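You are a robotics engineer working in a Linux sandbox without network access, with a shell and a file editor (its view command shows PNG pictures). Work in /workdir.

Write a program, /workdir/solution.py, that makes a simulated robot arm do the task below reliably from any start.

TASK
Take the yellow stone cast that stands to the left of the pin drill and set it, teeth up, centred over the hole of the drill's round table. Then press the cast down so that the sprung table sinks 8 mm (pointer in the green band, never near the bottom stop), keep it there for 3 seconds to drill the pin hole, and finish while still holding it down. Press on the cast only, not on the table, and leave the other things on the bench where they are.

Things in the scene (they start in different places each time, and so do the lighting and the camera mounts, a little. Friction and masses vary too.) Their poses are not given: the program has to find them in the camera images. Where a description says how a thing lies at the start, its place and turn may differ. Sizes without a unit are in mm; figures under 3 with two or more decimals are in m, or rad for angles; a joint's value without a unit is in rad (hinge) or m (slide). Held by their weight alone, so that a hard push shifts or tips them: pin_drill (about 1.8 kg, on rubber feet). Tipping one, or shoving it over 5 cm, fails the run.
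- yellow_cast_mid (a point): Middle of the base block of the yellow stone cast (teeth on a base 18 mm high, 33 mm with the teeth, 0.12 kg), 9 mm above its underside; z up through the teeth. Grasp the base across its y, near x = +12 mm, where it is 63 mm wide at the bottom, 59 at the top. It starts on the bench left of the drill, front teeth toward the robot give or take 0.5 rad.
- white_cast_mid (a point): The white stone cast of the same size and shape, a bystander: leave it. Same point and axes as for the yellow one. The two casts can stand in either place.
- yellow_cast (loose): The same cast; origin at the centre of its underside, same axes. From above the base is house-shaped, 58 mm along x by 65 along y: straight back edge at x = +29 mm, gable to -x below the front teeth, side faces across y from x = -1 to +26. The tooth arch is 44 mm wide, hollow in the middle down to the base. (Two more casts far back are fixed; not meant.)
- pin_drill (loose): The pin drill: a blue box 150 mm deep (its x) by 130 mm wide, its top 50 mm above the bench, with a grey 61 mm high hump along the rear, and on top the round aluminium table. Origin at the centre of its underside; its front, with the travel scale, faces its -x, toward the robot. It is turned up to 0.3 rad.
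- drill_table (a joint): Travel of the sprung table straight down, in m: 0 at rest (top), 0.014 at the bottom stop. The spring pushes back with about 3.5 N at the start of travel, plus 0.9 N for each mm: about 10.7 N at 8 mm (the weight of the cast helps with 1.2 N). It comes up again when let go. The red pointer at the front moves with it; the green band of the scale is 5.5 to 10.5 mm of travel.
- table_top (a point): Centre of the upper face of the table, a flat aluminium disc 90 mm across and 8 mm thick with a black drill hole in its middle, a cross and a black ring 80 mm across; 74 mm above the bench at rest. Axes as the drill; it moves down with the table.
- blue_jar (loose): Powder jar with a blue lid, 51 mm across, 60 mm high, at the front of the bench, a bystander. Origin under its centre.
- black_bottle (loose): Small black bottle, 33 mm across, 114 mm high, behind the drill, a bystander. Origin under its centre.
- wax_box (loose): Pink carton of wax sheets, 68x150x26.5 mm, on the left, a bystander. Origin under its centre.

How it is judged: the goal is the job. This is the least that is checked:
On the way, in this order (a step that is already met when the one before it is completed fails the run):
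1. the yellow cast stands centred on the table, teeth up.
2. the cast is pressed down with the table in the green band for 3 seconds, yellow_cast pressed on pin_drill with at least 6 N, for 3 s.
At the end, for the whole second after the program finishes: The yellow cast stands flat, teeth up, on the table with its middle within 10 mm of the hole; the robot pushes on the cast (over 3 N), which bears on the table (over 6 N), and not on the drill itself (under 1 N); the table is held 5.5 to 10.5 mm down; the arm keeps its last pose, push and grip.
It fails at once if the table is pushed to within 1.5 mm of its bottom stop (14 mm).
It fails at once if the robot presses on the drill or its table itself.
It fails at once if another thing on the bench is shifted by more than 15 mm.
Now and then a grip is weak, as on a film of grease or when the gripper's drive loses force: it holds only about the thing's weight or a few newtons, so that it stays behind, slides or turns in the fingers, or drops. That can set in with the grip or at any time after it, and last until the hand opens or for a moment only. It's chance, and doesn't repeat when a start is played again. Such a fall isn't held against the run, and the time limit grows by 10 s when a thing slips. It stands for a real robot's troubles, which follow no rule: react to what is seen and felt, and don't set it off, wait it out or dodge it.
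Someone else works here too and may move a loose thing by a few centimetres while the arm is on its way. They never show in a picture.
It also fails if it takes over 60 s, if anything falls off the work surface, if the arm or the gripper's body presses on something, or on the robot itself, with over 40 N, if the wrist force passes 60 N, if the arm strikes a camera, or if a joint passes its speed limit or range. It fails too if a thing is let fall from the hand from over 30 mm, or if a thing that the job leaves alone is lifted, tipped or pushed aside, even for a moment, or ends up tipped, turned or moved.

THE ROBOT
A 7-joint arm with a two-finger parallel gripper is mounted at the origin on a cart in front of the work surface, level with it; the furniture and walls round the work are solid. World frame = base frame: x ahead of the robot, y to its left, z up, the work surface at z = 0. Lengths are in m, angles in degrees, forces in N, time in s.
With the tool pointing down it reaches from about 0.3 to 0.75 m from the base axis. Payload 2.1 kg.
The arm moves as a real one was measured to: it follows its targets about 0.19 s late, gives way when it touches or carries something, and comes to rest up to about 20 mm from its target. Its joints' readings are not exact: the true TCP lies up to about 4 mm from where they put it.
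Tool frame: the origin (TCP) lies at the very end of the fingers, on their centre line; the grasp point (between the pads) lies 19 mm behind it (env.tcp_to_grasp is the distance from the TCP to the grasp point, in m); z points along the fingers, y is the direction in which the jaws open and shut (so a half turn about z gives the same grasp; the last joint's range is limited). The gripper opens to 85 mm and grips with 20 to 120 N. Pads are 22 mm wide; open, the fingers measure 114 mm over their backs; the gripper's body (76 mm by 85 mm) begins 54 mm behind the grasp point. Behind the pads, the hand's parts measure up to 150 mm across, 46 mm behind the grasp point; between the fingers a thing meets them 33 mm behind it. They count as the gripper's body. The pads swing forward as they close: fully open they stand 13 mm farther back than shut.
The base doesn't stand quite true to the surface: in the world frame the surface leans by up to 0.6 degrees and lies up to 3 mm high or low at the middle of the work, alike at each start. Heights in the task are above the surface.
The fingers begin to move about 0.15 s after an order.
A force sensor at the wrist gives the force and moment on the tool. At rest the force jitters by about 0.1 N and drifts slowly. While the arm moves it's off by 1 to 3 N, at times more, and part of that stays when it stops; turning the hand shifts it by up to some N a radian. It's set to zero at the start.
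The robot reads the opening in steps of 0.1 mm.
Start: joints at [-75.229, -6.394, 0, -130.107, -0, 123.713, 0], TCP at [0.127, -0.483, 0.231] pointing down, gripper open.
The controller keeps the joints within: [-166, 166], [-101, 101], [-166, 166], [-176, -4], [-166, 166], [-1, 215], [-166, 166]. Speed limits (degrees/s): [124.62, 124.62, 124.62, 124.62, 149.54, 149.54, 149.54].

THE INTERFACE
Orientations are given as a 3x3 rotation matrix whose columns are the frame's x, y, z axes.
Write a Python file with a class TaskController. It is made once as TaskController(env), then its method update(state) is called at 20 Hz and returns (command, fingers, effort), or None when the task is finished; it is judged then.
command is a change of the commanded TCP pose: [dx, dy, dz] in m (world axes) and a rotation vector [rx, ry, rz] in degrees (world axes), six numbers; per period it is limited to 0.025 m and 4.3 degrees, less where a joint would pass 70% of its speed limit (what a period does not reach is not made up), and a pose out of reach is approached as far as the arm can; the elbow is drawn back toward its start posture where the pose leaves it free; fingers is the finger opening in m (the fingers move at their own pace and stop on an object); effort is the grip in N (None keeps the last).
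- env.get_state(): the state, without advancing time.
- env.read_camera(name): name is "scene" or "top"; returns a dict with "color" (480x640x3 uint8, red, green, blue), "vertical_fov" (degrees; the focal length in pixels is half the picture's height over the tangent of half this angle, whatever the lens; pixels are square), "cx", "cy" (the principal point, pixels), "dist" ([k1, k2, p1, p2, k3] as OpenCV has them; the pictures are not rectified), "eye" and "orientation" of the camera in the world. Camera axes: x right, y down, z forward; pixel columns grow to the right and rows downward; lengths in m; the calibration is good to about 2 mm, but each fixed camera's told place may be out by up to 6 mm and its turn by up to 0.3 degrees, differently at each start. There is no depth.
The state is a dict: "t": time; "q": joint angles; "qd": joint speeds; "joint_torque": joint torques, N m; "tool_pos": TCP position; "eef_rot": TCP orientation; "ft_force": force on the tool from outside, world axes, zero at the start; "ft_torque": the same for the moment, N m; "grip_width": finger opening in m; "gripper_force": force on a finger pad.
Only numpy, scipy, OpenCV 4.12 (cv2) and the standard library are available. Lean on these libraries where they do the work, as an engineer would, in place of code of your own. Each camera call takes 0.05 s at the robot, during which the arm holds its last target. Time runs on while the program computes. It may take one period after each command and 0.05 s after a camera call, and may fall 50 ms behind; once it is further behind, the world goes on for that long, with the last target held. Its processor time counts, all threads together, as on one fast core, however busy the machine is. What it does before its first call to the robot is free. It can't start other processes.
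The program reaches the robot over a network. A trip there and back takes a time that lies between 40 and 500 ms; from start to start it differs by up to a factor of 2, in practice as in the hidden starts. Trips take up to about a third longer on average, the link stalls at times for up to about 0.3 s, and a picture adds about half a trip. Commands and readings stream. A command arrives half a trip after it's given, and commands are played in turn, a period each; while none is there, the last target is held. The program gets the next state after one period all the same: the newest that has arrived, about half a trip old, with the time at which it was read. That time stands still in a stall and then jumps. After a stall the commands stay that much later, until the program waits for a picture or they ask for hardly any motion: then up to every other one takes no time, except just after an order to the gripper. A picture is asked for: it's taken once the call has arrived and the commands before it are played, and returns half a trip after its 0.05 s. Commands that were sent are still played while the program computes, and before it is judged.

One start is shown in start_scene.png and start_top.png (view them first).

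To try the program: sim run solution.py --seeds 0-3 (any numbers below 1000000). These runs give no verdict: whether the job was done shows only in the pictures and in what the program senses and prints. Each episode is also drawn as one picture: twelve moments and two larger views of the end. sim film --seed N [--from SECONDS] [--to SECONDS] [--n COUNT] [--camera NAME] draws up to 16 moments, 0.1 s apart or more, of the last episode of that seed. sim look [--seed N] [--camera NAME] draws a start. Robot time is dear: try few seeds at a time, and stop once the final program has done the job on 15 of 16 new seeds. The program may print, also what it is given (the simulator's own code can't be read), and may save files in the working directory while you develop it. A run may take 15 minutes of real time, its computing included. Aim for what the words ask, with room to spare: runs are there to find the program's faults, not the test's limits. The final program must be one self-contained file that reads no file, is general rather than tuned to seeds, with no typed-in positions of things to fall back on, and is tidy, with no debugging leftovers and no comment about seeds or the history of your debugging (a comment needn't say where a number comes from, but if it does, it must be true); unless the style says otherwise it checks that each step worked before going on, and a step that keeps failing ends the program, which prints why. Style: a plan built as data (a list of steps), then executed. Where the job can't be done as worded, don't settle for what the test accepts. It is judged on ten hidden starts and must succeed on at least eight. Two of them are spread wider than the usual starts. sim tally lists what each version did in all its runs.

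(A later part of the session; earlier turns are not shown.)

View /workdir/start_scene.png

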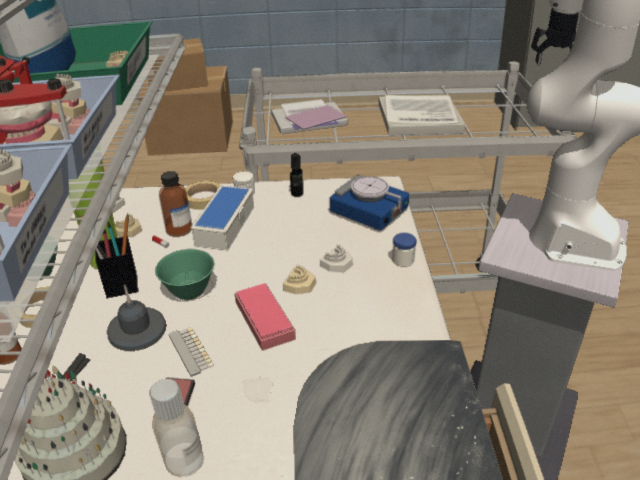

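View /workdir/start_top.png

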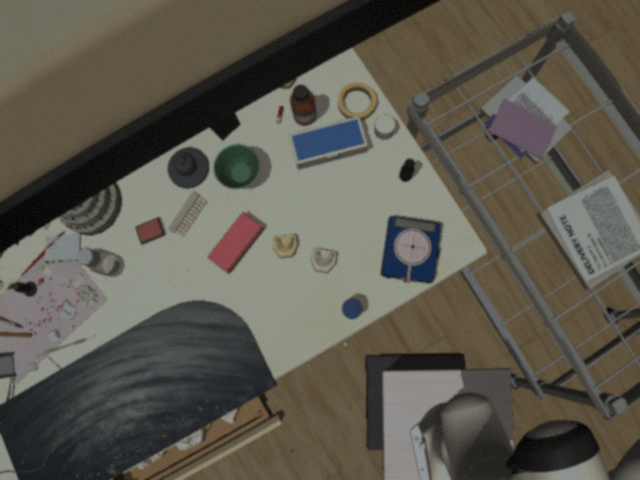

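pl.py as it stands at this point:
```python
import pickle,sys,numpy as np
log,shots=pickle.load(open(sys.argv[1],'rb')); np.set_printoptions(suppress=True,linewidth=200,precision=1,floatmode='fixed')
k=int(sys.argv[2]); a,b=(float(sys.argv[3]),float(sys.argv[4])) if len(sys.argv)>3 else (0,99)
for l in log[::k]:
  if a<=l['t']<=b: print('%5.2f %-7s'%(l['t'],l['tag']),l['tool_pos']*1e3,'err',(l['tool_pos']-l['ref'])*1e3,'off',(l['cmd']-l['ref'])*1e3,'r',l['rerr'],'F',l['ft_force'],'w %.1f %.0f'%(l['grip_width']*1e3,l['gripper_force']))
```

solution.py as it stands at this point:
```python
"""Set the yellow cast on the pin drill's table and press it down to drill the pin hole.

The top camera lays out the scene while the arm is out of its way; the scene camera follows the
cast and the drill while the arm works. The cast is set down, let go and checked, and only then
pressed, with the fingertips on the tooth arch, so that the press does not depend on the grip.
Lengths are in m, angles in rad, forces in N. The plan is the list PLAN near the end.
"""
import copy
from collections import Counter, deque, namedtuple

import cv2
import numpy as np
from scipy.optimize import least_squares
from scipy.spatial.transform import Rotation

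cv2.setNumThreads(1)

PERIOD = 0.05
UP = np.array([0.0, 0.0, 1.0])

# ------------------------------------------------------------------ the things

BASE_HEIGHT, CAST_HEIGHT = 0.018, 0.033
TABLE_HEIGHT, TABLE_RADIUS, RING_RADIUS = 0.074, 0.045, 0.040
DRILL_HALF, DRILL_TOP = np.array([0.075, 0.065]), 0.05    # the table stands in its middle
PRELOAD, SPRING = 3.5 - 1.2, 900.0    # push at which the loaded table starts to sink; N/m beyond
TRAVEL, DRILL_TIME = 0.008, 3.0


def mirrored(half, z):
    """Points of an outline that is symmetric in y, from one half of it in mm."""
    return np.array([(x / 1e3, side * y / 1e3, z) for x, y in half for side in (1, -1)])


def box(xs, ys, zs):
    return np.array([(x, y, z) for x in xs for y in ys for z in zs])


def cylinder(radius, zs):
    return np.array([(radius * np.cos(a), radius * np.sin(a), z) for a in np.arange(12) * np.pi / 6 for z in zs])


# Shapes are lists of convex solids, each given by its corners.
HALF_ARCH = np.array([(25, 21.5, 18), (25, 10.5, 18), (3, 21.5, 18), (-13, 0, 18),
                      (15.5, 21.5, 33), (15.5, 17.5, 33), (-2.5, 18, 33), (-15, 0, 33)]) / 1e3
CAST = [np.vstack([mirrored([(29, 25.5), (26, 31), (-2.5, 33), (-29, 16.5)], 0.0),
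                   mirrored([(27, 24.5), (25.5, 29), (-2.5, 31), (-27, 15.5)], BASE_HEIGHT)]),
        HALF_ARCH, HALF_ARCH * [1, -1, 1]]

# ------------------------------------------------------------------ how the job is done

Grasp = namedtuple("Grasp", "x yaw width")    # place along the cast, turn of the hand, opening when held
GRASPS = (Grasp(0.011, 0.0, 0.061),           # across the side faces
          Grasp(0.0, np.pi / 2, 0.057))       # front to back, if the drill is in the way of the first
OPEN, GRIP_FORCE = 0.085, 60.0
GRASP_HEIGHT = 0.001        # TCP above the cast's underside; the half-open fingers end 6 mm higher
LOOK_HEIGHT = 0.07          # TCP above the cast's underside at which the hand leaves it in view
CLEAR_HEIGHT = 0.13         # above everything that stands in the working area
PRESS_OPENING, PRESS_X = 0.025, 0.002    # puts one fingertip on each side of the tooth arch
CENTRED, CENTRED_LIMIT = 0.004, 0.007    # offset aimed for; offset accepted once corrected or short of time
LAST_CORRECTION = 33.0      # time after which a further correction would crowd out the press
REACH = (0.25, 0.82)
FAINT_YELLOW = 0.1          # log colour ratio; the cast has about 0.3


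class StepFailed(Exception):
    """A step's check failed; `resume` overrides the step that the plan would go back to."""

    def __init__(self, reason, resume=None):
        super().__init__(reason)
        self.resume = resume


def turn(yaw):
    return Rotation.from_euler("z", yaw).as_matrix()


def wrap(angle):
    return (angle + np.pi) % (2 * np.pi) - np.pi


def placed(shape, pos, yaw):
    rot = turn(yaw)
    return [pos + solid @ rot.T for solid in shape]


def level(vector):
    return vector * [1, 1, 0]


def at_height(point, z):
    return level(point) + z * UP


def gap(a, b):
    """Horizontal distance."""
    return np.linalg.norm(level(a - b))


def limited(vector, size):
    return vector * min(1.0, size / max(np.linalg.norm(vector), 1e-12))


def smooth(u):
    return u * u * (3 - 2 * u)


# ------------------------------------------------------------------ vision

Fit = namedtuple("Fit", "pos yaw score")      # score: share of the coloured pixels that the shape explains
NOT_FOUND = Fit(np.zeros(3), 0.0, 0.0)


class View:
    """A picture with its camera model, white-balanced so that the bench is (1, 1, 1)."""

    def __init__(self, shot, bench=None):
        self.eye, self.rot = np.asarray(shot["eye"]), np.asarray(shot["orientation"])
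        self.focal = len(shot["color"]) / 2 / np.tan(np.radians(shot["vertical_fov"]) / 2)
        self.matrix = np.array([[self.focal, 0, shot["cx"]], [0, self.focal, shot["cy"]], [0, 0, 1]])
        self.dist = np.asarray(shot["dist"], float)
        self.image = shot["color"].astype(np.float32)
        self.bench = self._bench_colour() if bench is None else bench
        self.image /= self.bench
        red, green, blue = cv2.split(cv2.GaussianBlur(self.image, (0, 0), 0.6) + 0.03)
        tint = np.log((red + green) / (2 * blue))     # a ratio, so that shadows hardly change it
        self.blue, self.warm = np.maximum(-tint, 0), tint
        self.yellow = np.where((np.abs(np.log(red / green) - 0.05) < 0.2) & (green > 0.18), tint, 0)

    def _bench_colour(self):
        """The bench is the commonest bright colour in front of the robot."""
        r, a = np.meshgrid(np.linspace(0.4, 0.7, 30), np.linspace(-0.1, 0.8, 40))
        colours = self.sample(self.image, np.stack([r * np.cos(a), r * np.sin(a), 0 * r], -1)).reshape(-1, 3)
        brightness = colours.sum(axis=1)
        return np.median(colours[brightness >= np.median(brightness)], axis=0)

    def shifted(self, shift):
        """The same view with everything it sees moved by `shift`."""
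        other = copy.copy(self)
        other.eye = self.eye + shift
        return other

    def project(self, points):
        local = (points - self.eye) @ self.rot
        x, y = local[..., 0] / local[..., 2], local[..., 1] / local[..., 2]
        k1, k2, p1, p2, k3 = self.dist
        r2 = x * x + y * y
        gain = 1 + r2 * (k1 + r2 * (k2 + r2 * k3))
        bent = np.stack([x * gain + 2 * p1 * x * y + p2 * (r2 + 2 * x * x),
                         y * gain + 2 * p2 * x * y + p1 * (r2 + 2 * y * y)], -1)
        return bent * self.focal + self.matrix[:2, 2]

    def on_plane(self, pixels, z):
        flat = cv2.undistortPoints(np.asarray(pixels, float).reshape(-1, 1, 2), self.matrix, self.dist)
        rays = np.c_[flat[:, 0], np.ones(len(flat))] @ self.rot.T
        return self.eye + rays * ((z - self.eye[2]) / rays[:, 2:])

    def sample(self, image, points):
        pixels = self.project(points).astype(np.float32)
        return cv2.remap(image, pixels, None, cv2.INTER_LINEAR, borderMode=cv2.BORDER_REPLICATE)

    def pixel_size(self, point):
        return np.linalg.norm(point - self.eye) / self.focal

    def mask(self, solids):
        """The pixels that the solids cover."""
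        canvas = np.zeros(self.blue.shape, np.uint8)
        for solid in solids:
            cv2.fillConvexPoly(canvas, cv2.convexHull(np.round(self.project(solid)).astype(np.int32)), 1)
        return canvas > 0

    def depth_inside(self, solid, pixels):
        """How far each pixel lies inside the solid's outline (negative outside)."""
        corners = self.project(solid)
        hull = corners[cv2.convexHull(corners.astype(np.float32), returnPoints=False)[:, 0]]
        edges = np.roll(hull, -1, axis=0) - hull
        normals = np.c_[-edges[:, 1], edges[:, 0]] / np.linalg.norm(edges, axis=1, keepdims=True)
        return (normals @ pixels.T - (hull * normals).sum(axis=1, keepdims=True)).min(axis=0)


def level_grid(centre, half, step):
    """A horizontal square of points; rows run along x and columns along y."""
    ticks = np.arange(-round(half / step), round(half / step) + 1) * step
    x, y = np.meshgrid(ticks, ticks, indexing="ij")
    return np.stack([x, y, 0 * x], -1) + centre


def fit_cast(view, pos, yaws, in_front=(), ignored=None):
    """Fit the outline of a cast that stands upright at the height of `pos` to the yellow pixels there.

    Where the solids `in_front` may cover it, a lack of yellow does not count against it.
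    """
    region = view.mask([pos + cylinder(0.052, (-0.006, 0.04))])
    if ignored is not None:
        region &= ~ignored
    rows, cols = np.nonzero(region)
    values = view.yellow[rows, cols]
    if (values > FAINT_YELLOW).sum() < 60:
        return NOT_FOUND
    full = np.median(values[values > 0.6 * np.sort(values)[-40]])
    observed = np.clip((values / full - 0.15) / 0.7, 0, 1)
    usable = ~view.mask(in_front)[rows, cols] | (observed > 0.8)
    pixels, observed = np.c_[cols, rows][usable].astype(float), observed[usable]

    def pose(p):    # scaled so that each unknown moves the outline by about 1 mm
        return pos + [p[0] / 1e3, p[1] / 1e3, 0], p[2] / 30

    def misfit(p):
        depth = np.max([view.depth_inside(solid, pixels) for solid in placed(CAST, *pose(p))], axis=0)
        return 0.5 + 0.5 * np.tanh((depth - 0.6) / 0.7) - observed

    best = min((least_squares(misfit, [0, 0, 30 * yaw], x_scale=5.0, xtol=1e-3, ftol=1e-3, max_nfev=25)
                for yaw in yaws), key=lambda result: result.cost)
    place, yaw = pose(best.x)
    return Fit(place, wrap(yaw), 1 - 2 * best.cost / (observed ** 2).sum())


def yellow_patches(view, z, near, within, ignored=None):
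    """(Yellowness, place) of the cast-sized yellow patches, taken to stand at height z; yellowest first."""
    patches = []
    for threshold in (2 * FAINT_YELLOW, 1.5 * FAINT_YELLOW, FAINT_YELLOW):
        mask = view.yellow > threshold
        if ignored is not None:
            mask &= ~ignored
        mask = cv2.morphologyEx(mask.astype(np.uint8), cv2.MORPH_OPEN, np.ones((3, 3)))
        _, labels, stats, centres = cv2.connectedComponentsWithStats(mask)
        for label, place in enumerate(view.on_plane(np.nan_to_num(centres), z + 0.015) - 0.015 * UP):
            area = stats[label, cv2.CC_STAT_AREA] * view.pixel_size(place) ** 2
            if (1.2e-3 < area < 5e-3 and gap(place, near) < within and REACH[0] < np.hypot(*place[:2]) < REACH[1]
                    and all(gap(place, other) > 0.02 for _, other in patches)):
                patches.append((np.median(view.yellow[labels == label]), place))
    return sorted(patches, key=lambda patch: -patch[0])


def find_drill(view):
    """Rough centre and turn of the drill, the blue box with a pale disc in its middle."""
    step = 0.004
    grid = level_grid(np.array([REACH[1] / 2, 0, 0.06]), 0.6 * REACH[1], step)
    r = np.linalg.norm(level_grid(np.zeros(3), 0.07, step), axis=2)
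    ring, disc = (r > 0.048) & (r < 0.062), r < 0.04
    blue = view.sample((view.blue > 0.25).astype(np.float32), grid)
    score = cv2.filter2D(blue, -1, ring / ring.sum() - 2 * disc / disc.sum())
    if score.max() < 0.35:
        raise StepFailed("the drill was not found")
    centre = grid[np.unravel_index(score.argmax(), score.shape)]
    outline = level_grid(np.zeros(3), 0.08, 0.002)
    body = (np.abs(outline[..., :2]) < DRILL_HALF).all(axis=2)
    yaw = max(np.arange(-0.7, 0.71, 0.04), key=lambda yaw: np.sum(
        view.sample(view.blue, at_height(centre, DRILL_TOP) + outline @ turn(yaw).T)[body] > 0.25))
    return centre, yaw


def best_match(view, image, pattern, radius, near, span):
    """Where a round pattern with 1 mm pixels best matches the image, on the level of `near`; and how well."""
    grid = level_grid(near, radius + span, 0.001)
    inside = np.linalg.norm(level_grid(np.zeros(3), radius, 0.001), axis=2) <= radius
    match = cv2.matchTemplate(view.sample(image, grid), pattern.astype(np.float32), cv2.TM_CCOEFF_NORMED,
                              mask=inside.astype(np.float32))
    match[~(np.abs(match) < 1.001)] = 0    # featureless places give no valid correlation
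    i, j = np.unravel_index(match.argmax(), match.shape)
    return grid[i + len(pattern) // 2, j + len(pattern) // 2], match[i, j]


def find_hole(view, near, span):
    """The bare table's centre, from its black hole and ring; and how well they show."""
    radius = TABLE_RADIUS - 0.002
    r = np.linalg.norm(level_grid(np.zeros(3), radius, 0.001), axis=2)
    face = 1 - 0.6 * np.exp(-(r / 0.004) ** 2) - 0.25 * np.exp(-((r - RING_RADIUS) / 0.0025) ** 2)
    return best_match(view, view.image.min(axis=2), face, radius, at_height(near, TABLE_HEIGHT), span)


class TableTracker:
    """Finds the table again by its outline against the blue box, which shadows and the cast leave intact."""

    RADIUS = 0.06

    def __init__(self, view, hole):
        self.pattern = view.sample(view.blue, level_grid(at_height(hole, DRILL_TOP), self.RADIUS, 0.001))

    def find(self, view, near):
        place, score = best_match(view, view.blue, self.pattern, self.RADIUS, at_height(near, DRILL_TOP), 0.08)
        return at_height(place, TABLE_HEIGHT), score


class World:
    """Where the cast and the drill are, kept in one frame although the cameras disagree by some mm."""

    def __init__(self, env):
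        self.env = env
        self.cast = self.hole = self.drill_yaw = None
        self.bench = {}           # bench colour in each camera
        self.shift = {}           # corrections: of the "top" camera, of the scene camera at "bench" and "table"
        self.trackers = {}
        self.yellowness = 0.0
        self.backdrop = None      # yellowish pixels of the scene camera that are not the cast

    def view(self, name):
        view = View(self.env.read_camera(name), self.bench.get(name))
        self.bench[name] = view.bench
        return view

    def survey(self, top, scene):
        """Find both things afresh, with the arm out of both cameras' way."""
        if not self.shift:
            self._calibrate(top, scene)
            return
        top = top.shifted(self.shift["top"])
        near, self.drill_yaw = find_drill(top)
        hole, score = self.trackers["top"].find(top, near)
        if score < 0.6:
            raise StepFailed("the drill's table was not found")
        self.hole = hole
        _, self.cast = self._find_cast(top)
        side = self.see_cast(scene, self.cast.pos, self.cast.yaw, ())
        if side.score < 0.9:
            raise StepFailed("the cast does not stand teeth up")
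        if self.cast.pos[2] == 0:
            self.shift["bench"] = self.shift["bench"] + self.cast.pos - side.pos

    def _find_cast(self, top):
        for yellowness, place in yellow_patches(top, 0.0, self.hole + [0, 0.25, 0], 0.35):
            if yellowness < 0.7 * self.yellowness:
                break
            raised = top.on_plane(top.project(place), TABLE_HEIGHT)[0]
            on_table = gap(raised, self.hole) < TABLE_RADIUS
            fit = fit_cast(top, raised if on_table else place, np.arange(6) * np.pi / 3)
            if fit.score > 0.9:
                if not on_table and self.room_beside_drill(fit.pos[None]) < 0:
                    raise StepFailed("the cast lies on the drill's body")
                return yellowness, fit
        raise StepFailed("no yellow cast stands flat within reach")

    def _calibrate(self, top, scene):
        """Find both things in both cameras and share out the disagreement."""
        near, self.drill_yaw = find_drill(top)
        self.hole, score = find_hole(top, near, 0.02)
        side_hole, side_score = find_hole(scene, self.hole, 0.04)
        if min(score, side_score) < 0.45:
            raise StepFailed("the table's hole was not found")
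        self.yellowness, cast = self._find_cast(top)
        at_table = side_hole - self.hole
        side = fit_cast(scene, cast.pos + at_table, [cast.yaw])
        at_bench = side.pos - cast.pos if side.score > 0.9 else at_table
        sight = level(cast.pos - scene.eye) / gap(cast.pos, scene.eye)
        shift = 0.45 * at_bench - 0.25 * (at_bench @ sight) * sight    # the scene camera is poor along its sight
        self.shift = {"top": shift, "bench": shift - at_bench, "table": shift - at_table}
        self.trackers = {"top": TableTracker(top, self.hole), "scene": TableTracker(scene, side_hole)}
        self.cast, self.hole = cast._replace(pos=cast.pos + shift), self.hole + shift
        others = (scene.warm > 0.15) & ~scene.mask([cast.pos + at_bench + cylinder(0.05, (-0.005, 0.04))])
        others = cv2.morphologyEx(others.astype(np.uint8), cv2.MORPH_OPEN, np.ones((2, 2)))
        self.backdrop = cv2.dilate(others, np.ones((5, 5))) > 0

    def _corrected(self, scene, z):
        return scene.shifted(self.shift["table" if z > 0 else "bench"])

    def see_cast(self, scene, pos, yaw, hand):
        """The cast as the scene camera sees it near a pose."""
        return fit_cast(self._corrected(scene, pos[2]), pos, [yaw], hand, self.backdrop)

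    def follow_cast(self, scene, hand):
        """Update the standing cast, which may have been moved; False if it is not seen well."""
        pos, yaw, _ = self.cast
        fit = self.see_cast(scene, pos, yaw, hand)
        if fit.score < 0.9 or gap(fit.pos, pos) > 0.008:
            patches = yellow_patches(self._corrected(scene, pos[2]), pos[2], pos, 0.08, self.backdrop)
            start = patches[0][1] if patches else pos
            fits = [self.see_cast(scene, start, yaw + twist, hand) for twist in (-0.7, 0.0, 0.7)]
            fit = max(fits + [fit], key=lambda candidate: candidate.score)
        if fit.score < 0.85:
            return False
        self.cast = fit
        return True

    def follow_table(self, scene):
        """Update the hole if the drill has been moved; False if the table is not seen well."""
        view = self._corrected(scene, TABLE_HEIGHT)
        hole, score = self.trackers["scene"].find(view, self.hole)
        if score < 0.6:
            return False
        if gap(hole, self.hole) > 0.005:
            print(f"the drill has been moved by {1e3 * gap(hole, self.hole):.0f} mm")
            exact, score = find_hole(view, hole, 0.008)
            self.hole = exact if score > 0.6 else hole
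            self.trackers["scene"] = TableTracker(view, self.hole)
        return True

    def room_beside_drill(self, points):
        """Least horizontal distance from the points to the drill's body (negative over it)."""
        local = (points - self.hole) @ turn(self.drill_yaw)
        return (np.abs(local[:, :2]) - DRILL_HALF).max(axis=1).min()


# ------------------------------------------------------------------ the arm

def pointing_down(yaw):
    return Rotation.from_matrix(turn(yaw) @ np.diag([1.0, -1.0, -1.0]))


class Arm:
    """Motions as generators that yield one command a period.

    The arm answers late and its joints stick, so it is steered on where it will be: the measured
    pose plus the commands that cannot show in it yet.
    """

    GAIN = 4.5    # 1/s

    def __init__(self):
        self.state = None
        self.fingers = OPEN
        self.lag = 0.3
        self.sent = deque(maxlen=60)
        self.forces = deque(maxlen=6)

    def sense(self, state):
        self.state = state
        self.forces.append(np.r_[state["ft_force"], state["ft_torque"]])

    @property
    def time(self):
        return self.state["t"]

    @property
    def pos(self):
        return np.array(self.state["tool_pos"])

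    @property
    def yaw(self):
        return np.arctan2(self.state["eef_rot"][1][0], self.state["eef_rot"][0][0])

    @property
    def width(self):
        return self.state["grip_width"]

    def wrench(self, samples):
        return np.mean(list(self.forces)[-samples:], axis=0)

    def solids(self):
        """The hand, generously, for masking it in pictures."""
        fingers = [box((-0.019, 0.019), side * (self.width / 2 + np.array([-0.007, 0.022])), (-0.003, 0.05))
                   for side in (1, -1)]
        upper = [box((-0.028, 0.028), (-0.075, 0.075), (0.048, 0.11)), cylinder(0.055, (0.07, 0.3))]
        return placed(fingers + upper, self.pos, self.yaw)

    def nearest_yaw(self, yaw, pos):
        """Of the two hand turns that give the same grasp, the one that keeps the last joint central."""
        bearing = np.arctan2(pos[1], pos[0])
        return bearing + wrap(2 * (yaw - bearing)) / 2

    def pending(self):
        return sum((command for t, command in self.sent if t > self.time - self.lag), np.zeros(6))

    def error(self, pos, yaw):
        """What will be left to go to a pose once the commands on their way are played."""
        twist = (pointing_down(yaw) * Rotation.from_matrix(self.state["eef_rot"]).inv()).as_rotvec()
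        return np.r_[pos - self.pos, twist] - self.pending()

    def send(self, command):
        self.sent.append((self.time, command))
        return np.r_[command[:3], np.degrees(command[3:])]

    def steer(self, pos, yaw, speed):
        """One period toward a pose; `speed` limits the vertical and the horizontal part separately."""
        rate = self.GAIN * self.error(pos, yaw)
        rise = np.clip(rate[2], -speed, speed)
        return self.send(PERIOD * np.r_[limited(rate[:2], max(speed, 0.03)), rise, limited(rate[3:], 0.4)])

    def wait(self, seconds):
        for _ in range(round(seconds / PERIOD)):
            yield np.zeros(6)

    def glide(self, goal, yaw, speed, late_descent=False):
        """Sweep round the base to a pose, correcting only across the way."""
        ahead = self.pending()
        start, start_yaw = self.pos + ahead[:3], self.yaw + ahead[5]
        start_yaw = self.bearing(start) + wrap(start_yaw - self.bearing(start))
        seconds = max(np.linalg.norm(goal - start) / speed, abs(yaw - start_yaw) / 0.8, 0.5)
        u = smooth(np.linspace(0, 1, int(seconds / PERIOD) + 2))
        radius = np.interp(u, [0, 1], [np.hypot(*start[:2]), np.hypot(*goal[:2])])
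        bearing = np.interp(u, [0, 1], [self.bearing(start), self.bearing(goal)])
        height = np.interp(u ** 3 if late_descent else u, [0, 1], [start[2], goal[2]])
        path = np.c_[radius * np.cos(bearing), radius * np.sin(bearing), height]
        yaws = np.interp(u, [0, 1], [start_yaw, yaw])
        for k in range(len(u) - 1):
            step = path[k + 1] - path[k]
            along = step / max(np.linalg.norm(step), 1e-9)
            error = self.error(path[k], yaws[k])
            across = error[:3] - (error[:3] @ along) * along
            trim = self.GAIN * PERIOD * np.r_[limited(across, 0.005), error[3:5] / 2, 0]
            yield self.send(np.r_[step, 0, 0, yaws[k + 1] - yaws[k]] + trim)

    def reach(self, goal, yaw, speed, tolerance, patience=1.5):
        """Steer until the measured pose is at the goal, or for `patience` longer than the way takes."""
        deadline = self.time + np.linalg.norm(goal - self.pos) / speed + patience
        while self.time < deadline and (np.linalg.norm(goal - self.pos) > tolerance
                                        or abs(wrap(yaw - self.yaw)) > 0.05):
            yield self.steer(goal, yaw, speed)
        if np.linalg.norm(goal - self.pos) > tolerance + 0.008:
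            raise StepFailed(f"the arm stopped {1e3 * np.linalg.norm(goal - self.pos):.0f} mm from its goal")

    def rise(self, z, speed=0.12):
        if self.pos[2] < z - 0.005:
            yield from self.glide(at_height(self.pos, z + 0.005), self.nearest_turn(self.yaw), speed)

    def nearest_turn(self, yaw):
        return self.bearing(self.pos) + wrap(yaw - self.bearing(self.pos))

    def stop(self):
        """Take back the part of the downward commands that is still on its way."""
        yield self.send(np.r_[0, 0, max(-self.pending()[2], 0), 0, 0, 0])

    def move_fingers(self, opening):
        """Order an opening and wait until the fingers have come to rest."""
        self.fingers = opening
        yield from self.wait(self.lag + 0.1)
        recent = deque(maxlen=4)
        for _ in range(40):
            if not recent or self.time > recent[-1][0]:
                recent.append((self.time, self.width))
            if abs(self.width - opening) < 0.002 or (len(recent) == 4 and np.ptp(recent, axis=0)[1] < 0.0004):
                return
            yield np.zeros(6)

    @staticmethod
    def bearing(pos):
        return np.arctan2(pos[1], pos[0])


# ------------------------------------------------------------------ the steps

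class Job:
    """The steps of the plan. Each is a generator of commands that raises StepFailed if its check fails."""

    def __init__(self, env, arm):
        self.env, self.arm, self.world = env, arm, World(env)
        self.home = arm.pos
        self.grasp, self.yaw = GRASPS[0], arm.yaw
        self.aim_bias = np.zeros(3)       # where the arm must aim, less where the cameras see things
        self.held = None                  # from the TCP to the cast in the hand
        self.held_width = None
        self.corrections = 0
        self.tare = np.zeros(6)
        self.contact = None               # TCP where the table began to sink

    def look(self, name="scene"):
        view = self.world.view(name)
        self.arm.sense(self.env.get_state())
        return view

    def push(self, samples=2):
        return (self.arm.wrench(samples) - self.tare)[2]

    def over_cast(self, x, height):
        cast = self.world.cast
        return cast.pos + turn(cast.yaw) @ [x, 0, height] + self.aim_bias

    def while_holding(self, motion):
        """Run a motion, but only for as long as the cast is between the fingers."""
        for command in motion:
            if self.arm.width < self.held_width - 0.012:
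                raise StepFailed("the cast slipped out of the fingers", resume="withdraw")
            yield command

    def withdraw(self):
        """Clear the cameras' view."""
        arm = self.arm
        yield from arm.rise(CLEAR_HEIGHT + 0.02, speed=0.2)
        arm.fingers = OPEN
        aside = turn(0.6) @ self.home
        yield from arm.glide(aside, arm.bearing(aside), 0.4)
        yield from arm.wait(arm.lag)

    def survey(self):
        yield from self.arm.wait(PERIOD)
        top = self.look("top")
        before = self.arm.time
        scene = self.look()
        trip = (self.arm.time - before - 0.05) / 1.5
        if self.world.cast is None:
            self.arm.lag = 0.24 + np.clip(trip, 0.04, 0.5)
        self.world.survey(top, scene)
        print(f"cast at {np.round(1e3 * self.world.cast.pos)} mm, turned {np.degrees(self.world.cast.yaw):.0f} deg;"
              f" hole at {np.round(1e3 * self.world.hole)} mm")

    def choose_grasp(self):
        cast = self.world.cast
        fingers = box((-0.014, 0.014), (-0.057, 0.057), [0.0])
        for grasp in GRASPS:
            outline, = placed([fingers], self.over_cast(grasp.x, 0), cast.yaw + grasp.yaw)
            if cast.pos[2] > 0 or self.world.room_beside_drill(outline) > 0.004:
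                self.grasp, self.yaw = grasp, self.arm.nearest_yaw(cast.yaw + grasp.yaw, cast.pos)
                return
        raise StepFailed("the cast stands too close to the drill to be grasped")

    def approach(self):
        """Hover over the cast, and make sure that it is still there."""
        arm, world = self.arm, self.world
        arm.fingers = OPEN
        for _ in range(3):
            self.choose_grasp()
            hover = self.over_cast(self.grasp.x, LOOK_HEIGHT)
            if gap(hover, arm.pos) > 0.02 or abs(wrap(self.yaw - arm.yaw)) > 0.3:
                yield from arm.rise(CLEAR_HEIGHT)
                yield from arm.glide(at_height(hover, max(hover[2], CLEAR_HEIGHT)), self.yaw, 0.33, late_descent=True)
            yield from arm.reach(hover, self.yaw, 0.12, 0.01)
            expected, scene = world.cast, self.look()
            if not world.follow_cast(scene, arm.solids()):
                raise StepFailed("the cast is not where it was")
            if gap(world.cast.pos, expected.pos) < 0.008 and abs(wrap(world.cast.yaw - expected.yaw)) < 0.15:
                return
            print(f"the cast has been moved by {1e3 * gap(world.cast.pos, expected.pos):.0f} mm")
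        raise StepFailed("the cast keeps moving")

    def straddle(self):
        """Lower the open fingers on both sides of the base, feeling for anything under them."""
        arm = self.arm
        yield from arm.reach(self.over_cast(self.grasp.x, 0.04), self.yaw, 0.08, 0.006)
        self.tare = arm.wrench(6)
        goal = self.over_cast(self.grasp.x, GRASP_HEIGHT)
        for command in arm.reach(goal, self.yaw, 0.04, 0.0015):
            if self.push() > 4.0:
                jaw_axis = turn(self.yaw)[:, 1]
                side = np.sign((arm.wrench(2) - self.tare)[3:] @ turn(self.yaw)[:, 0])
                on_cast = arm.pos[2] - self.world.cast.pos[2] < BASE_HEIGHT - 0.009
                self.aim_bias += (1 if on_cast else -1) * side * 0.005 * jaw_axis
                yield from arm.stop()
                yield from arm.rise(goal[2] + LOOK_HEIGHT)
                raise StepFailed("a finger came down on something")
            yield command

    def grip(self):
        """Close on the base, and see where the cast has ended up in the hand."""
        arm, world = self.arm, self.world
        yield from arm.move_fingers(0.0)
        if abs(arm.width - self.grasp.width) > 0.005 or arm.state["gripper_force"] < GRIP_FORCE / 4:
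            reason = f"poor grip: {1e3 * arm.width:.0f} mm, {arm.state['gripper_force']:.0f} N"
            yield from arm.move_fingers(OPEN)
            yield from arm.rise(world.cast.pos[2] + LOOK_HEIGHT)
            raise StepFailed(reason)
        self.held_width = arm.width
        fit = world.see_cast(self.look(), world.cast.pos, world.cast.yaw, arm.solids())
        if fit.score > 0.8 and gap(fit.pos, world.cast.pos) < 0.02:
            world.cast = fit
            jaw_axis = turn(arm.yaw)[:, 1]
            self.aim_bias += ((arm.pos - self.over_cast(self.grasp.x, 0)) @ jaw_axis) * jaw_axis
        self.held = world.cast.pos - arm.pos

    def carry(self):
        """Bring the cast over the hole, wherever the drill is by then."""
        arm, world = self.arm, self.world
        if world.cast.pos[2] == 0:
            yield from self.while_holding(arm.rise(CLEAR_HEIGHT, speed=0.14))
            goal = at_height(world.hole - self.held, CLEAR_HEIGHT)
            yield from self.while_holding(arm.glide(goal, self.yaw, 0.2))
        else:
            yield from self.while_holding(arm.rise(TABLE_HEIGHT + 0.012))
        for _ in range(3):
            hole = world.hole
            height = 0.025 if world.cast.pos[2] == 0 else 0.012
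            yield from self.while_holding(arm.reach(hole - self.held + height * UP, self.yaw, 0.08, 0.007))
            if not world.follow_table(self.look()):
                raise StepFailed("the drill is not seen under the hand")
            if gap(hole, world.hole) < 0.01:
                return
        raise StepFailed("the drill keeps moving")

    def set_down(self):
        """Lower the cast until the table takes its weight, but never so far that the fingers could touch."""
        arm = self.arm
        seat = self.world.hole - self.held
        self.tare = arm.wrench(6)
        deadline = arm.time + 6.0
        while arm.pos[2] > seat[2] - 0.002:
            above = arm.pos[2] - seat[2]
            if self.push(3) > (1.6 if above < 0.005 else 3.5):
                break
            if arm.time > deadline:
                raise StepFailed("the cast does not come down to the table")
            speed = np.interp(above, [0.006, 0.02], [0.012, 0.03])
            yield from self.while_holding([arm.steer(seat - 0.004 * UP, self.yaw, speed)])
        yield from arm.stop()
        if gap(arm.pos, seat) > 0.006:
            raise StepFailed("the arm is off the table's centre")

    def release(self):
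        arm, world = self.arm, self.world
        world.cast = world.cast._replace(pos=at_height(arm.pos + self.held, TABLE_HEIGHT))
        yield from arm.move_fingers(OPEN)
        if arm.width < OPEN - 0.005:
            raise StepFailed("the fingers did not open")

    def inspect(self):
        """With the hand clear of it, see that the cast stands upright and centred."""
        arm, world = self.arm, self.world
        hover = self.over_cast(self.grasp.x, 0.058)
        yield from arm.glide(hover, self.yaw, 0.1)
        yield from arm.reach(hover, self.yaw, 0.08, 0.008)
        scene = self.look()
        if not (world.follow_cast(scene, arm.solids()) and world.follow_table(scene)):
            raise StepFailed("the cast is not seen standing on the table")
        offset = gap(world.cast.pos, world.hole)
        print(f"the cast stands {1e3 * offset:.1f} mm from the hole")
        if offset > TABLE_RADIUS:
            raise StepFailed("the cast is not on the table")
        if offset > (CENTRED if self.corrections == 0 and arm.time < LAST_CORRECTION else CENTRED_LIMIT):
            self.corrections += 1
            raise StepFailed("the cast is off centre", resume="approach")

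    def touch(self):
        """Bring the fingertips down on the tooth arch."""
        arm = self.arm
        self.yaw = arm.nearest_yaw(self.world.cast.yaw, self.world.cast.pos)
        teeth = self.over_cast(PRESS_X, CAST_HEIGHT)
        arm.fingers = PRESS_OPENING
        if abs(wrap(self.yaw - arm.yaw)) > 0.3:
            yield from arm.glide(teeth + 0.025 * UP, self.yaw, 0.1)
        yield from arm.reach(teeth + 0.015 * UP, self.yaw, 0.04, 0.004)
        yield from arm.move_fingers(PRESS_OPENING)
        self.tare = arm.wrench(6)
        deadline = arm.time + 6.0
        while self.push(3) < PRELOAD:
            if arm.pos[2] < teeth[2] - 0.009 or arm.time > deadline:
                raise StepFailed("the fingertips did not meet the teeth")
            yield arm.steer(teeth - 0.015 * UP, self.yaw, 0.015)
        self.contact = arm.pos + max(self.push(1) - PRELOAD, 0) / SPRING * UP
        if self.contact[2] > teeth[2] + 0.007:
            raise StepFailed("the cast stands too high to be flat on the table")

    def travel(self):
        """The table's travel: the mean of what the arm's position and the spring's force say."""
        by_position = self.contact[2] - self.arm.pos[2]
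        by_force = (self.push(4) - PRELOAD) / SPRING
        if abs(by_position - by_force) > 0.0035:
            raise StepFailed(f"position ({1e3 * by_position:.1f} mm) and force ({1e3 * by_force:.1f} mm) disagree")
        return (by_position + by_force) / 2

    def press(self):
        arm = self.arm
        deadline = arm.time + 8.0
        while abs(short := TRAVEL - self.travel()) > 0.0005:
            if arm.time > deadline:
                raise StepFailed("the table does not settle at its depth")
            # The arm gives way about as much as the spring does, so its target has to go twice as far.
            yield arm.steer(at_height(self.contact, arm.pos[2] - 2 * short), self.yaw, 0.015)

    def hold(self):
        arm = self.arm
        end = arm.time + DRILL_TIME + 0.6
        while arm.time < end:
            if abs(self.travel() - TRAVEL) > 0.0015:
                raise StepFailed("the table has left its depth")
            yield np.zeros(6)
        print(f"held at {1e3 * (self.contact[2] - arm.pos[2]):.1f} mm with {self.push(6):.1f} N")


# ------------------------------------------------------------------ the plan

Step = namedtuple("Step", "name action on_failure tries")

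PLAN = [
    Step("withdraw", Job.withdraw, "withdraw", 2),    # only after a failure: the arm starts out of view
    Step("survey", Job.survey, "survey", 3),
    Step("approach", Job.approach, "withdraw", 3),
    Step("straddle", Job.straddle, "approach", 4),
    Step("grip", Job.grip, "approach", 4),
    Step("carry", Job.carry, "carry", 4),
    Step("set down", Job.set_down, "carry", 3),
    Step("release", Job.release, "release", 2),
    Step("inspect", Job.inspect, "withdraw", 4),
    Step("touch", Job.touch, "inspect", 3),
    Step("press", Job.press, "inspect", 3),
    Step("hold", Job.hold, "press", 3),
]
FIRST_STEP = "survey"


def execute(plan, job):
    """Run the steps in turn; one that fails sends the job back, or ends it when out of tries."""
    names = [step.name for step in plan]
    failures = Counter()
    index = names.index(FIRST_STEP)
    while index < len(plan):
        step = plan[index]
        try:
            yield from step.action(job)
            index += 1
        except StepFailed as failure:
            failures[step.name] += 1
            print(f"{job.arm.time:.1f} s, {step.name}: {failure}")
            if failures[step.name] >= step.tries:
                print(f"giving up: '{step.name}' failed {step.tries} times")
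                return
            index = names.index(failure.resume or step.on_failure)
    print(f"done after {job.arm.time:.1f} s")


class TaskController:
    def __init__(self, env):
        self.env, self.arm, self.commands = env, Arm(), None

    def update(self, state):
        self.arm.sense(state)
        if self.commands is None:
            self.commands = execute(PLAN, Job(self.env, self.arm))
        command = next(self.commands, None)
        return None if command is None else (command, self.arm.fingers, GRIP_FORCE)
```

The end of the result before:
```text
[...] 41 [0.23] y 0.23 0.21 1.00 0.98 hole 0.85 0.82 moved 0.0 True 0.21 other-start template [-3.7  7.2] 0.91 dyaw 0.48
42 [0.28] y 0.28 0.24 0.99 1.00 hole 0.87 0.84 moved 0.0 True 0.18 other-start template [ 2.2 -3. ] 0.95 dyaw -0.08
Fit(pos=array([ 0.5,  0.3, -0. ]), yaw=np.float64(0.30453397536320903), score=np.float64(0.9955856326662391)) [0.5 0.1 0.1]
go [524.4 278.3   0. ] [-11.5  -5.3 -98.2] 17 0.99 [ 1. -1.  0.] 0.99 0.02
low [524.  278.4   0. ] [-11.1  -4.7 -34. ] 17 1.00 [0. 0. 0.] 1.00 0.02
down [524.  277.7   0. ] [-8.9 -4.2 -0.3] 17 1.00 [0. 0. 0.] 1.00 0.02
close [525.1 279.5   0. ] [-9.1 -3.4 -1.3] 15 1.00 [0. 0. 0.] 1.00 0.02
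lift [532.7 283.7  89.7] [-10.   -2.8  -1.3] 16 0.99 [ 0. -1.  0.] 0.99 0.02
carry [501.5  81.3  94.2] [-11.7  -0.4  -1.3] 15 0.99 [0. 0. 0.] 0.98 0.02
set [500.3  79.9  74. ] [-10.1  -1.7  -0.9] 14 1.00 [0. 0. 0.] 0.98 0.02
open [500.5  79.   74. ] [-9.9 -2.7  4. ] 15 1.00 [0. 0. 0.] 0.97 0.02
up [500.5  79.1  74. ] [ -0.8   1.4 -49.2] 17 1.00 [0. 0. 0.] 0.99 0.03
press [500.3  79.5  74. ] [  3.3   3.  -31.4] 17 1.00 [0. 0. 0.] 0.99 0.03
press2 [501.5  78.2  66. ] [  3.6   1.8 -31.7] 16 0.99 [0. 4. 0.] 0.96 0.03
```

```bash
cd /workdir; cat > ed.py <<'E'
class Ed:
    def __init__(s): s.s=open('solution.py').read()
    def cut(s,a,b,new):
        i=s.s.index(a); j=s.s.index(b,i); s.s=s.s[:i]+new+s.s[j:]
    def rep(s,a,b):
        assert s.s.count(a)==1,(s.s.count(a),a); s.s=s.s.replace(a,b)
    def save(s): open('solution.py','w').write(s.s)
E
python3 - <<'E'
from ed import Ed
e=Ed()
e.rep('''            fit = max(fits + [fit], key=lambda candidate: candidate.score)
''','''            fit = max(fits + [fit], key=lambda candidate: candidate.score)
            if fit is not NOT_FOUND:
                fit = self.see_cast(scene, fit.pos, fit.yaw, hand)
''')
e.rep('''speed=0.14))
''','''speed=0.14))
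            world.follow_table(self.look())
''')
e.save()
E
cat > tail.py <<'E'

import pickle as _p, os as _o
_TC=TaskController; _LOG=[]; _SH=[]; _TAG=['']
def _wrap(st):
    def f(job):
        _TAG[0]=st.name; _TAG.append((st.name,round(job.arm.time,1))); _TC.job=job
        yield from st.action(job)
        a=job.arm; w=job.world
        if st.name in('grip','set down','touch'): print('  #',st.name,'tcp',np.round(a.pos*1e3,1),'w %.1f'%(a.width*1e3),'held',np.round(job.held*1e3,1),'bias',np.round(job.aim_bias*1e3,1),'push %.1f'%job.push(),'score %.2f'%w.cast.score)
        if st.name=='survey': print('  # lag %.2f'%a.lag,{k:np.round(v[:2]*1e3,1).tolist() for k,v in w.shift.items()})
    return st._replace(action=f)
PLAN=[_wrap(s) for s in PLAN]
class _Env:
    def __init__(s,e): s.e=e
    def get_state(s): return s.e.get_state()
    def read_camera(s,n):
        c=s.e.read_camera(n); _SH.append((_TAG[0],n,c,s.e.get_state())); return c
class TaskController(_TC):
    def __init__(s,env): s.e=_Env(env); _TC.__init__(s,s.e); s.c=np.zeros(6)
    def update(s,st):
        r=_TC.update(s,st)
        if r is None:
            _TAG[0]='end'; s.e.read_camera('scene'); h=_TC.job.world.hole
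            n='data/r_%d_%d.pkl'%(round(_SH[0][2]['eye'][0]*1e5),round(_SH[0][2]['eye'][1]*1e5)); print('  #',n,_TAG[1:]); _p.dump((_LOG,_SH),open('/workdir/'+n,'wb'))
        else: s.c=s.c+r[0]; _LOG.append(dict(st,tag=_TAG[0],cmd=s.c))
        return r
E
cat > pl.py <<'E'
import pickle,sys,numpy as np
from scipy.spatial.transform import Rotation as Ro
log,shots=pickle.load(open(sys.argv[1],'rb')); np.set_printoptions(suppress=True,linewidth=200,precision=1,floatmode='fixed')
k=int(sys.argv[2]); a,b=(float(sys.argv[3]),float(sys.argv[4])) if len(sys.argv)>3 else (0,99)
for l in log[::k]:
  if a<=l['t']<=b: print('%5.2f %-8s'%(l['t'],l['tag']),l['tool_pos']*1e3,'c-m',(l['cmd'][:3]+log[0]['tool_pos']-l['tool_pos'])*1e3,'tilt',np.degrees(l['eef_rot'][:2,2]),'F',l['ft_force'],'w %.1f %.0f'%(l['grip_width']*1e3,l['gripper_force']))
E
cat solution.py tail.py > dev.py; sim run dev.py --seeds 1-4 --film
```

```text
seed 1: ran (23.43 s, 0.2 s of it while the program computed)
  peaks (forces smoothed over 0.04 s; joint_speed as a share of its limit): {'wrist_N': 14.06, 'joint_speed': 0.31}
  printed:
    cast at [454. 324.  -0.] mm, turned 5 deg; hole at [435. 132.  74.] mm
      # lag 0.32 {'top': [1.9, 0.4], 'bench': [-2.9, 0.6], 'table': [-2.1, -2.6]}
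      # grip tcp [465.4 326.7   2.2] w 59.6 held [-11.3   6.6  -2.2] bias [ 0.6 -6.5  0. ] push 5.7 score 0.99
      # set down tcp [443.3 124.1  76.7] w 59.6 held [-11.3   6.6  -2.2] bias [ 0.6 -6.5  0. ] push 3.7 score 0.99
    the cast stands 2.7 mm from the hole
      # touch tcp [433.  126.1 104.8] w 24.9 held [-11.3   6.6  -2.2] bias [ 0.6 -6.5  0. ] push 2.7 score 1.00
    held at 7.6 mm with 9.2 N
    done after 21.9 s
      # data/r_25678_26701.pkl [('survey', 0.0), ('approach', 0.3), ('straddle', 4.3), ('grip', 6.4), ('carry', 7.2), ('set down', 11.0), ('release', 12.4), ('inspect', 12.9), ('touch', 14.0), ('press', 17.0), ('hold', 18.3)]
seed 2: ran (26.4 s, 0.34 s of it while the program computed)
  peaks (forces smoothed over 0.04 s; joint_speed as a share of its limit): {'wrist_N': 11.82, 'joint_speed': 0.34}; upsets: ['yellow_cast was moved 19 mm at 3.6 s']
  printed:
    cast at [473. 449.  -0.] mm, turned -7 deg; hole at [557. 162.  74.] mm
      # lag 0.31 {'top': [-3.0, 1.7], 'bench': [8.4, -9.1], 'table': [10.0, -15.3]}
    the cast has been moved by 19 mm
      # grip tcp [501.3 440.2   2.6] w 59.2 held [-10.6   3.9  -2.6] bias [-0.2 -1.8  0. ] push 6.1 score 1.00
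      # set down tcp [564.1 157.3  76.6] w 59.2 held [-10.6   3.9  -2.6] bias [-0.2 -1.8  0. ] push 2.4 score 1.00
    the cast stands 3.3 mm from the hole
      # touch tcp [552.9 159.5 104.4] w 24.9 held [-10.6   3.9  -2.6] bias [-0.2 -1.8  0. ] push 2.7 score 0.99
    held at 8.0 mm with 9.5 N
    done after 24.9 s
      # data/r_24315_25944.pkl [('survey', 0.0), ('approach', 0.4), ('straddle', 5.5), ('grip', 7.8), ('carry', 8.6), ('set down', 13.5), ('release', 15.1), ('inspect', 15.5), ('touch', 16.7), ('press', 19.9), ('hold', 21.3)]
seed 3: ran (28.58 s, 0.28 s of it while the program computed)
  peaks (forces smoothed over 0.04 s; joint_speed as a share of its limit): {'wrist_N': 11.18, 'joint_speed': 0.35}; upsets: ['yellow_cast was moved 25 mm at 2.9 s']
  printed:
    cast at [612. 292.  -0.] mm, turned -43 deg; hole at [491.  67.  74.] mm
      # lag 0.31 {'top': [1.9, 1.1], 'bench': [-2.5, -1.1], 'table': [-3.1, 1.1]}
    the cast has been moved by 25 mm
      # grip tcp [610.  308.1   0.7] w 59.3 held [-9.7  6.2 -0.7] bias [1.1 1.3 0. ] push 0.8 score 1.00
      # set down tcp [496.9  59.9  74.9] w 59.3 held [-9.7  6.2 -0.7] bias [1.1 1.3 0. ] push 3.4 score 1.00
    the cast stands 2.0 mm from the hole
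      # touch tcp [491.7  67.  104.6] w 25.1 held [-9.7  6.2 -0.7] bias [1.1 1.3 0. ] push 2.8 score 0.99
    held at 7.9 mm with 9.0 N
    done after 27.1 s
      # data/r_25839_25902.pkl [('survey', 0.0), ('approach', 0.3), ('straddle', 6.6), ('grip', 8.7), ('carry', 9.6), ('set down', 14.3), ('release', 15.9), ('inspect', 16.5), ('touch', 19.3), ('press', 21.9), ('hold', 23.4)]
seed 4: ran (34.68 s, 0.22 s of it while the program computed)
  peaks (forces smoothed over 0.04 s; joint_speed as a share of its limit): {'wrist_N': 11.94, 'joint_speed': 0.33}
  printed:
    cast at [496. 354.  -0.] mm, turned -9 deg; hole at [515.  75.  74.] mm
      # lag 0.34 {'top': [2.3, -0.0], 'bench': [-4.4, 2.8], 'table': [-6.7, 4.0]}
      # grip tcp [507.5 353.8   2.3] w 59.7 held [-12.5   1.2  -2.3] bias [-0.  -0.1  0. ] push 2.6 score 0.95
      # set down tcp [524.7  73.9  79.4] w 56.6 held [-12.5   1.2  -2.3] bias [-0.  -0.1  0. ] push 9.5 score 0.95
    the cast stands 5.7 mm from the hole
    16.6 s, inspect: the cast is off centre
      # grip tcp [525.   77.7  75. ] w 59.7 held [-12.2   6.6  -1. ] bias [-0.8 -4.2  0. ] push 3.2 score 0.99
      # set down tcp [522.6  67.4  76.2] w 59.7 held [-12.2   6.6  -1. ] bias [-0.8 -4.2  0. ] push 1.6 score 0.99
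    the cast stands 3.7 mm from the hole
      # touch tcp [511.1  67.3 104.5] w 24.9 held [-12.2   6.6  -1. ] bias [-0.8 -4.2  0. ] push 3.0 score 0.97
    held at 8.0 mm with 8.8 N
    done after 33.1 s
      # data/r_25895_26522.pkl [('survey', 0.0), ('approach', 0.4), ('straddle', 4.8), ('grip', 7.8), ('carry', 8.7), ('set down', 13.6), ('release', 14.9), ('inspect', 15.4), ('approach', 16.6), ('straddle', 16.8), ('grip', 19.2), ('carry', 20.1), ('set down', 21.4), ('release', 23.0), ('inspect', 23.5), ('touch', 24.8), ('press', 27.9), ('hold', 29.5)]
seed 1 drawn, picture: /workdir/pics/film_7_1.png
seed 2 drawn, picture: /workdir/pics/film_7_2.png
seed 3 drawn, picture: /workdir/pics/film_7_3.png
seed 4 drawn, picture: /workdir/pics/film_7_4.png
4 run
```

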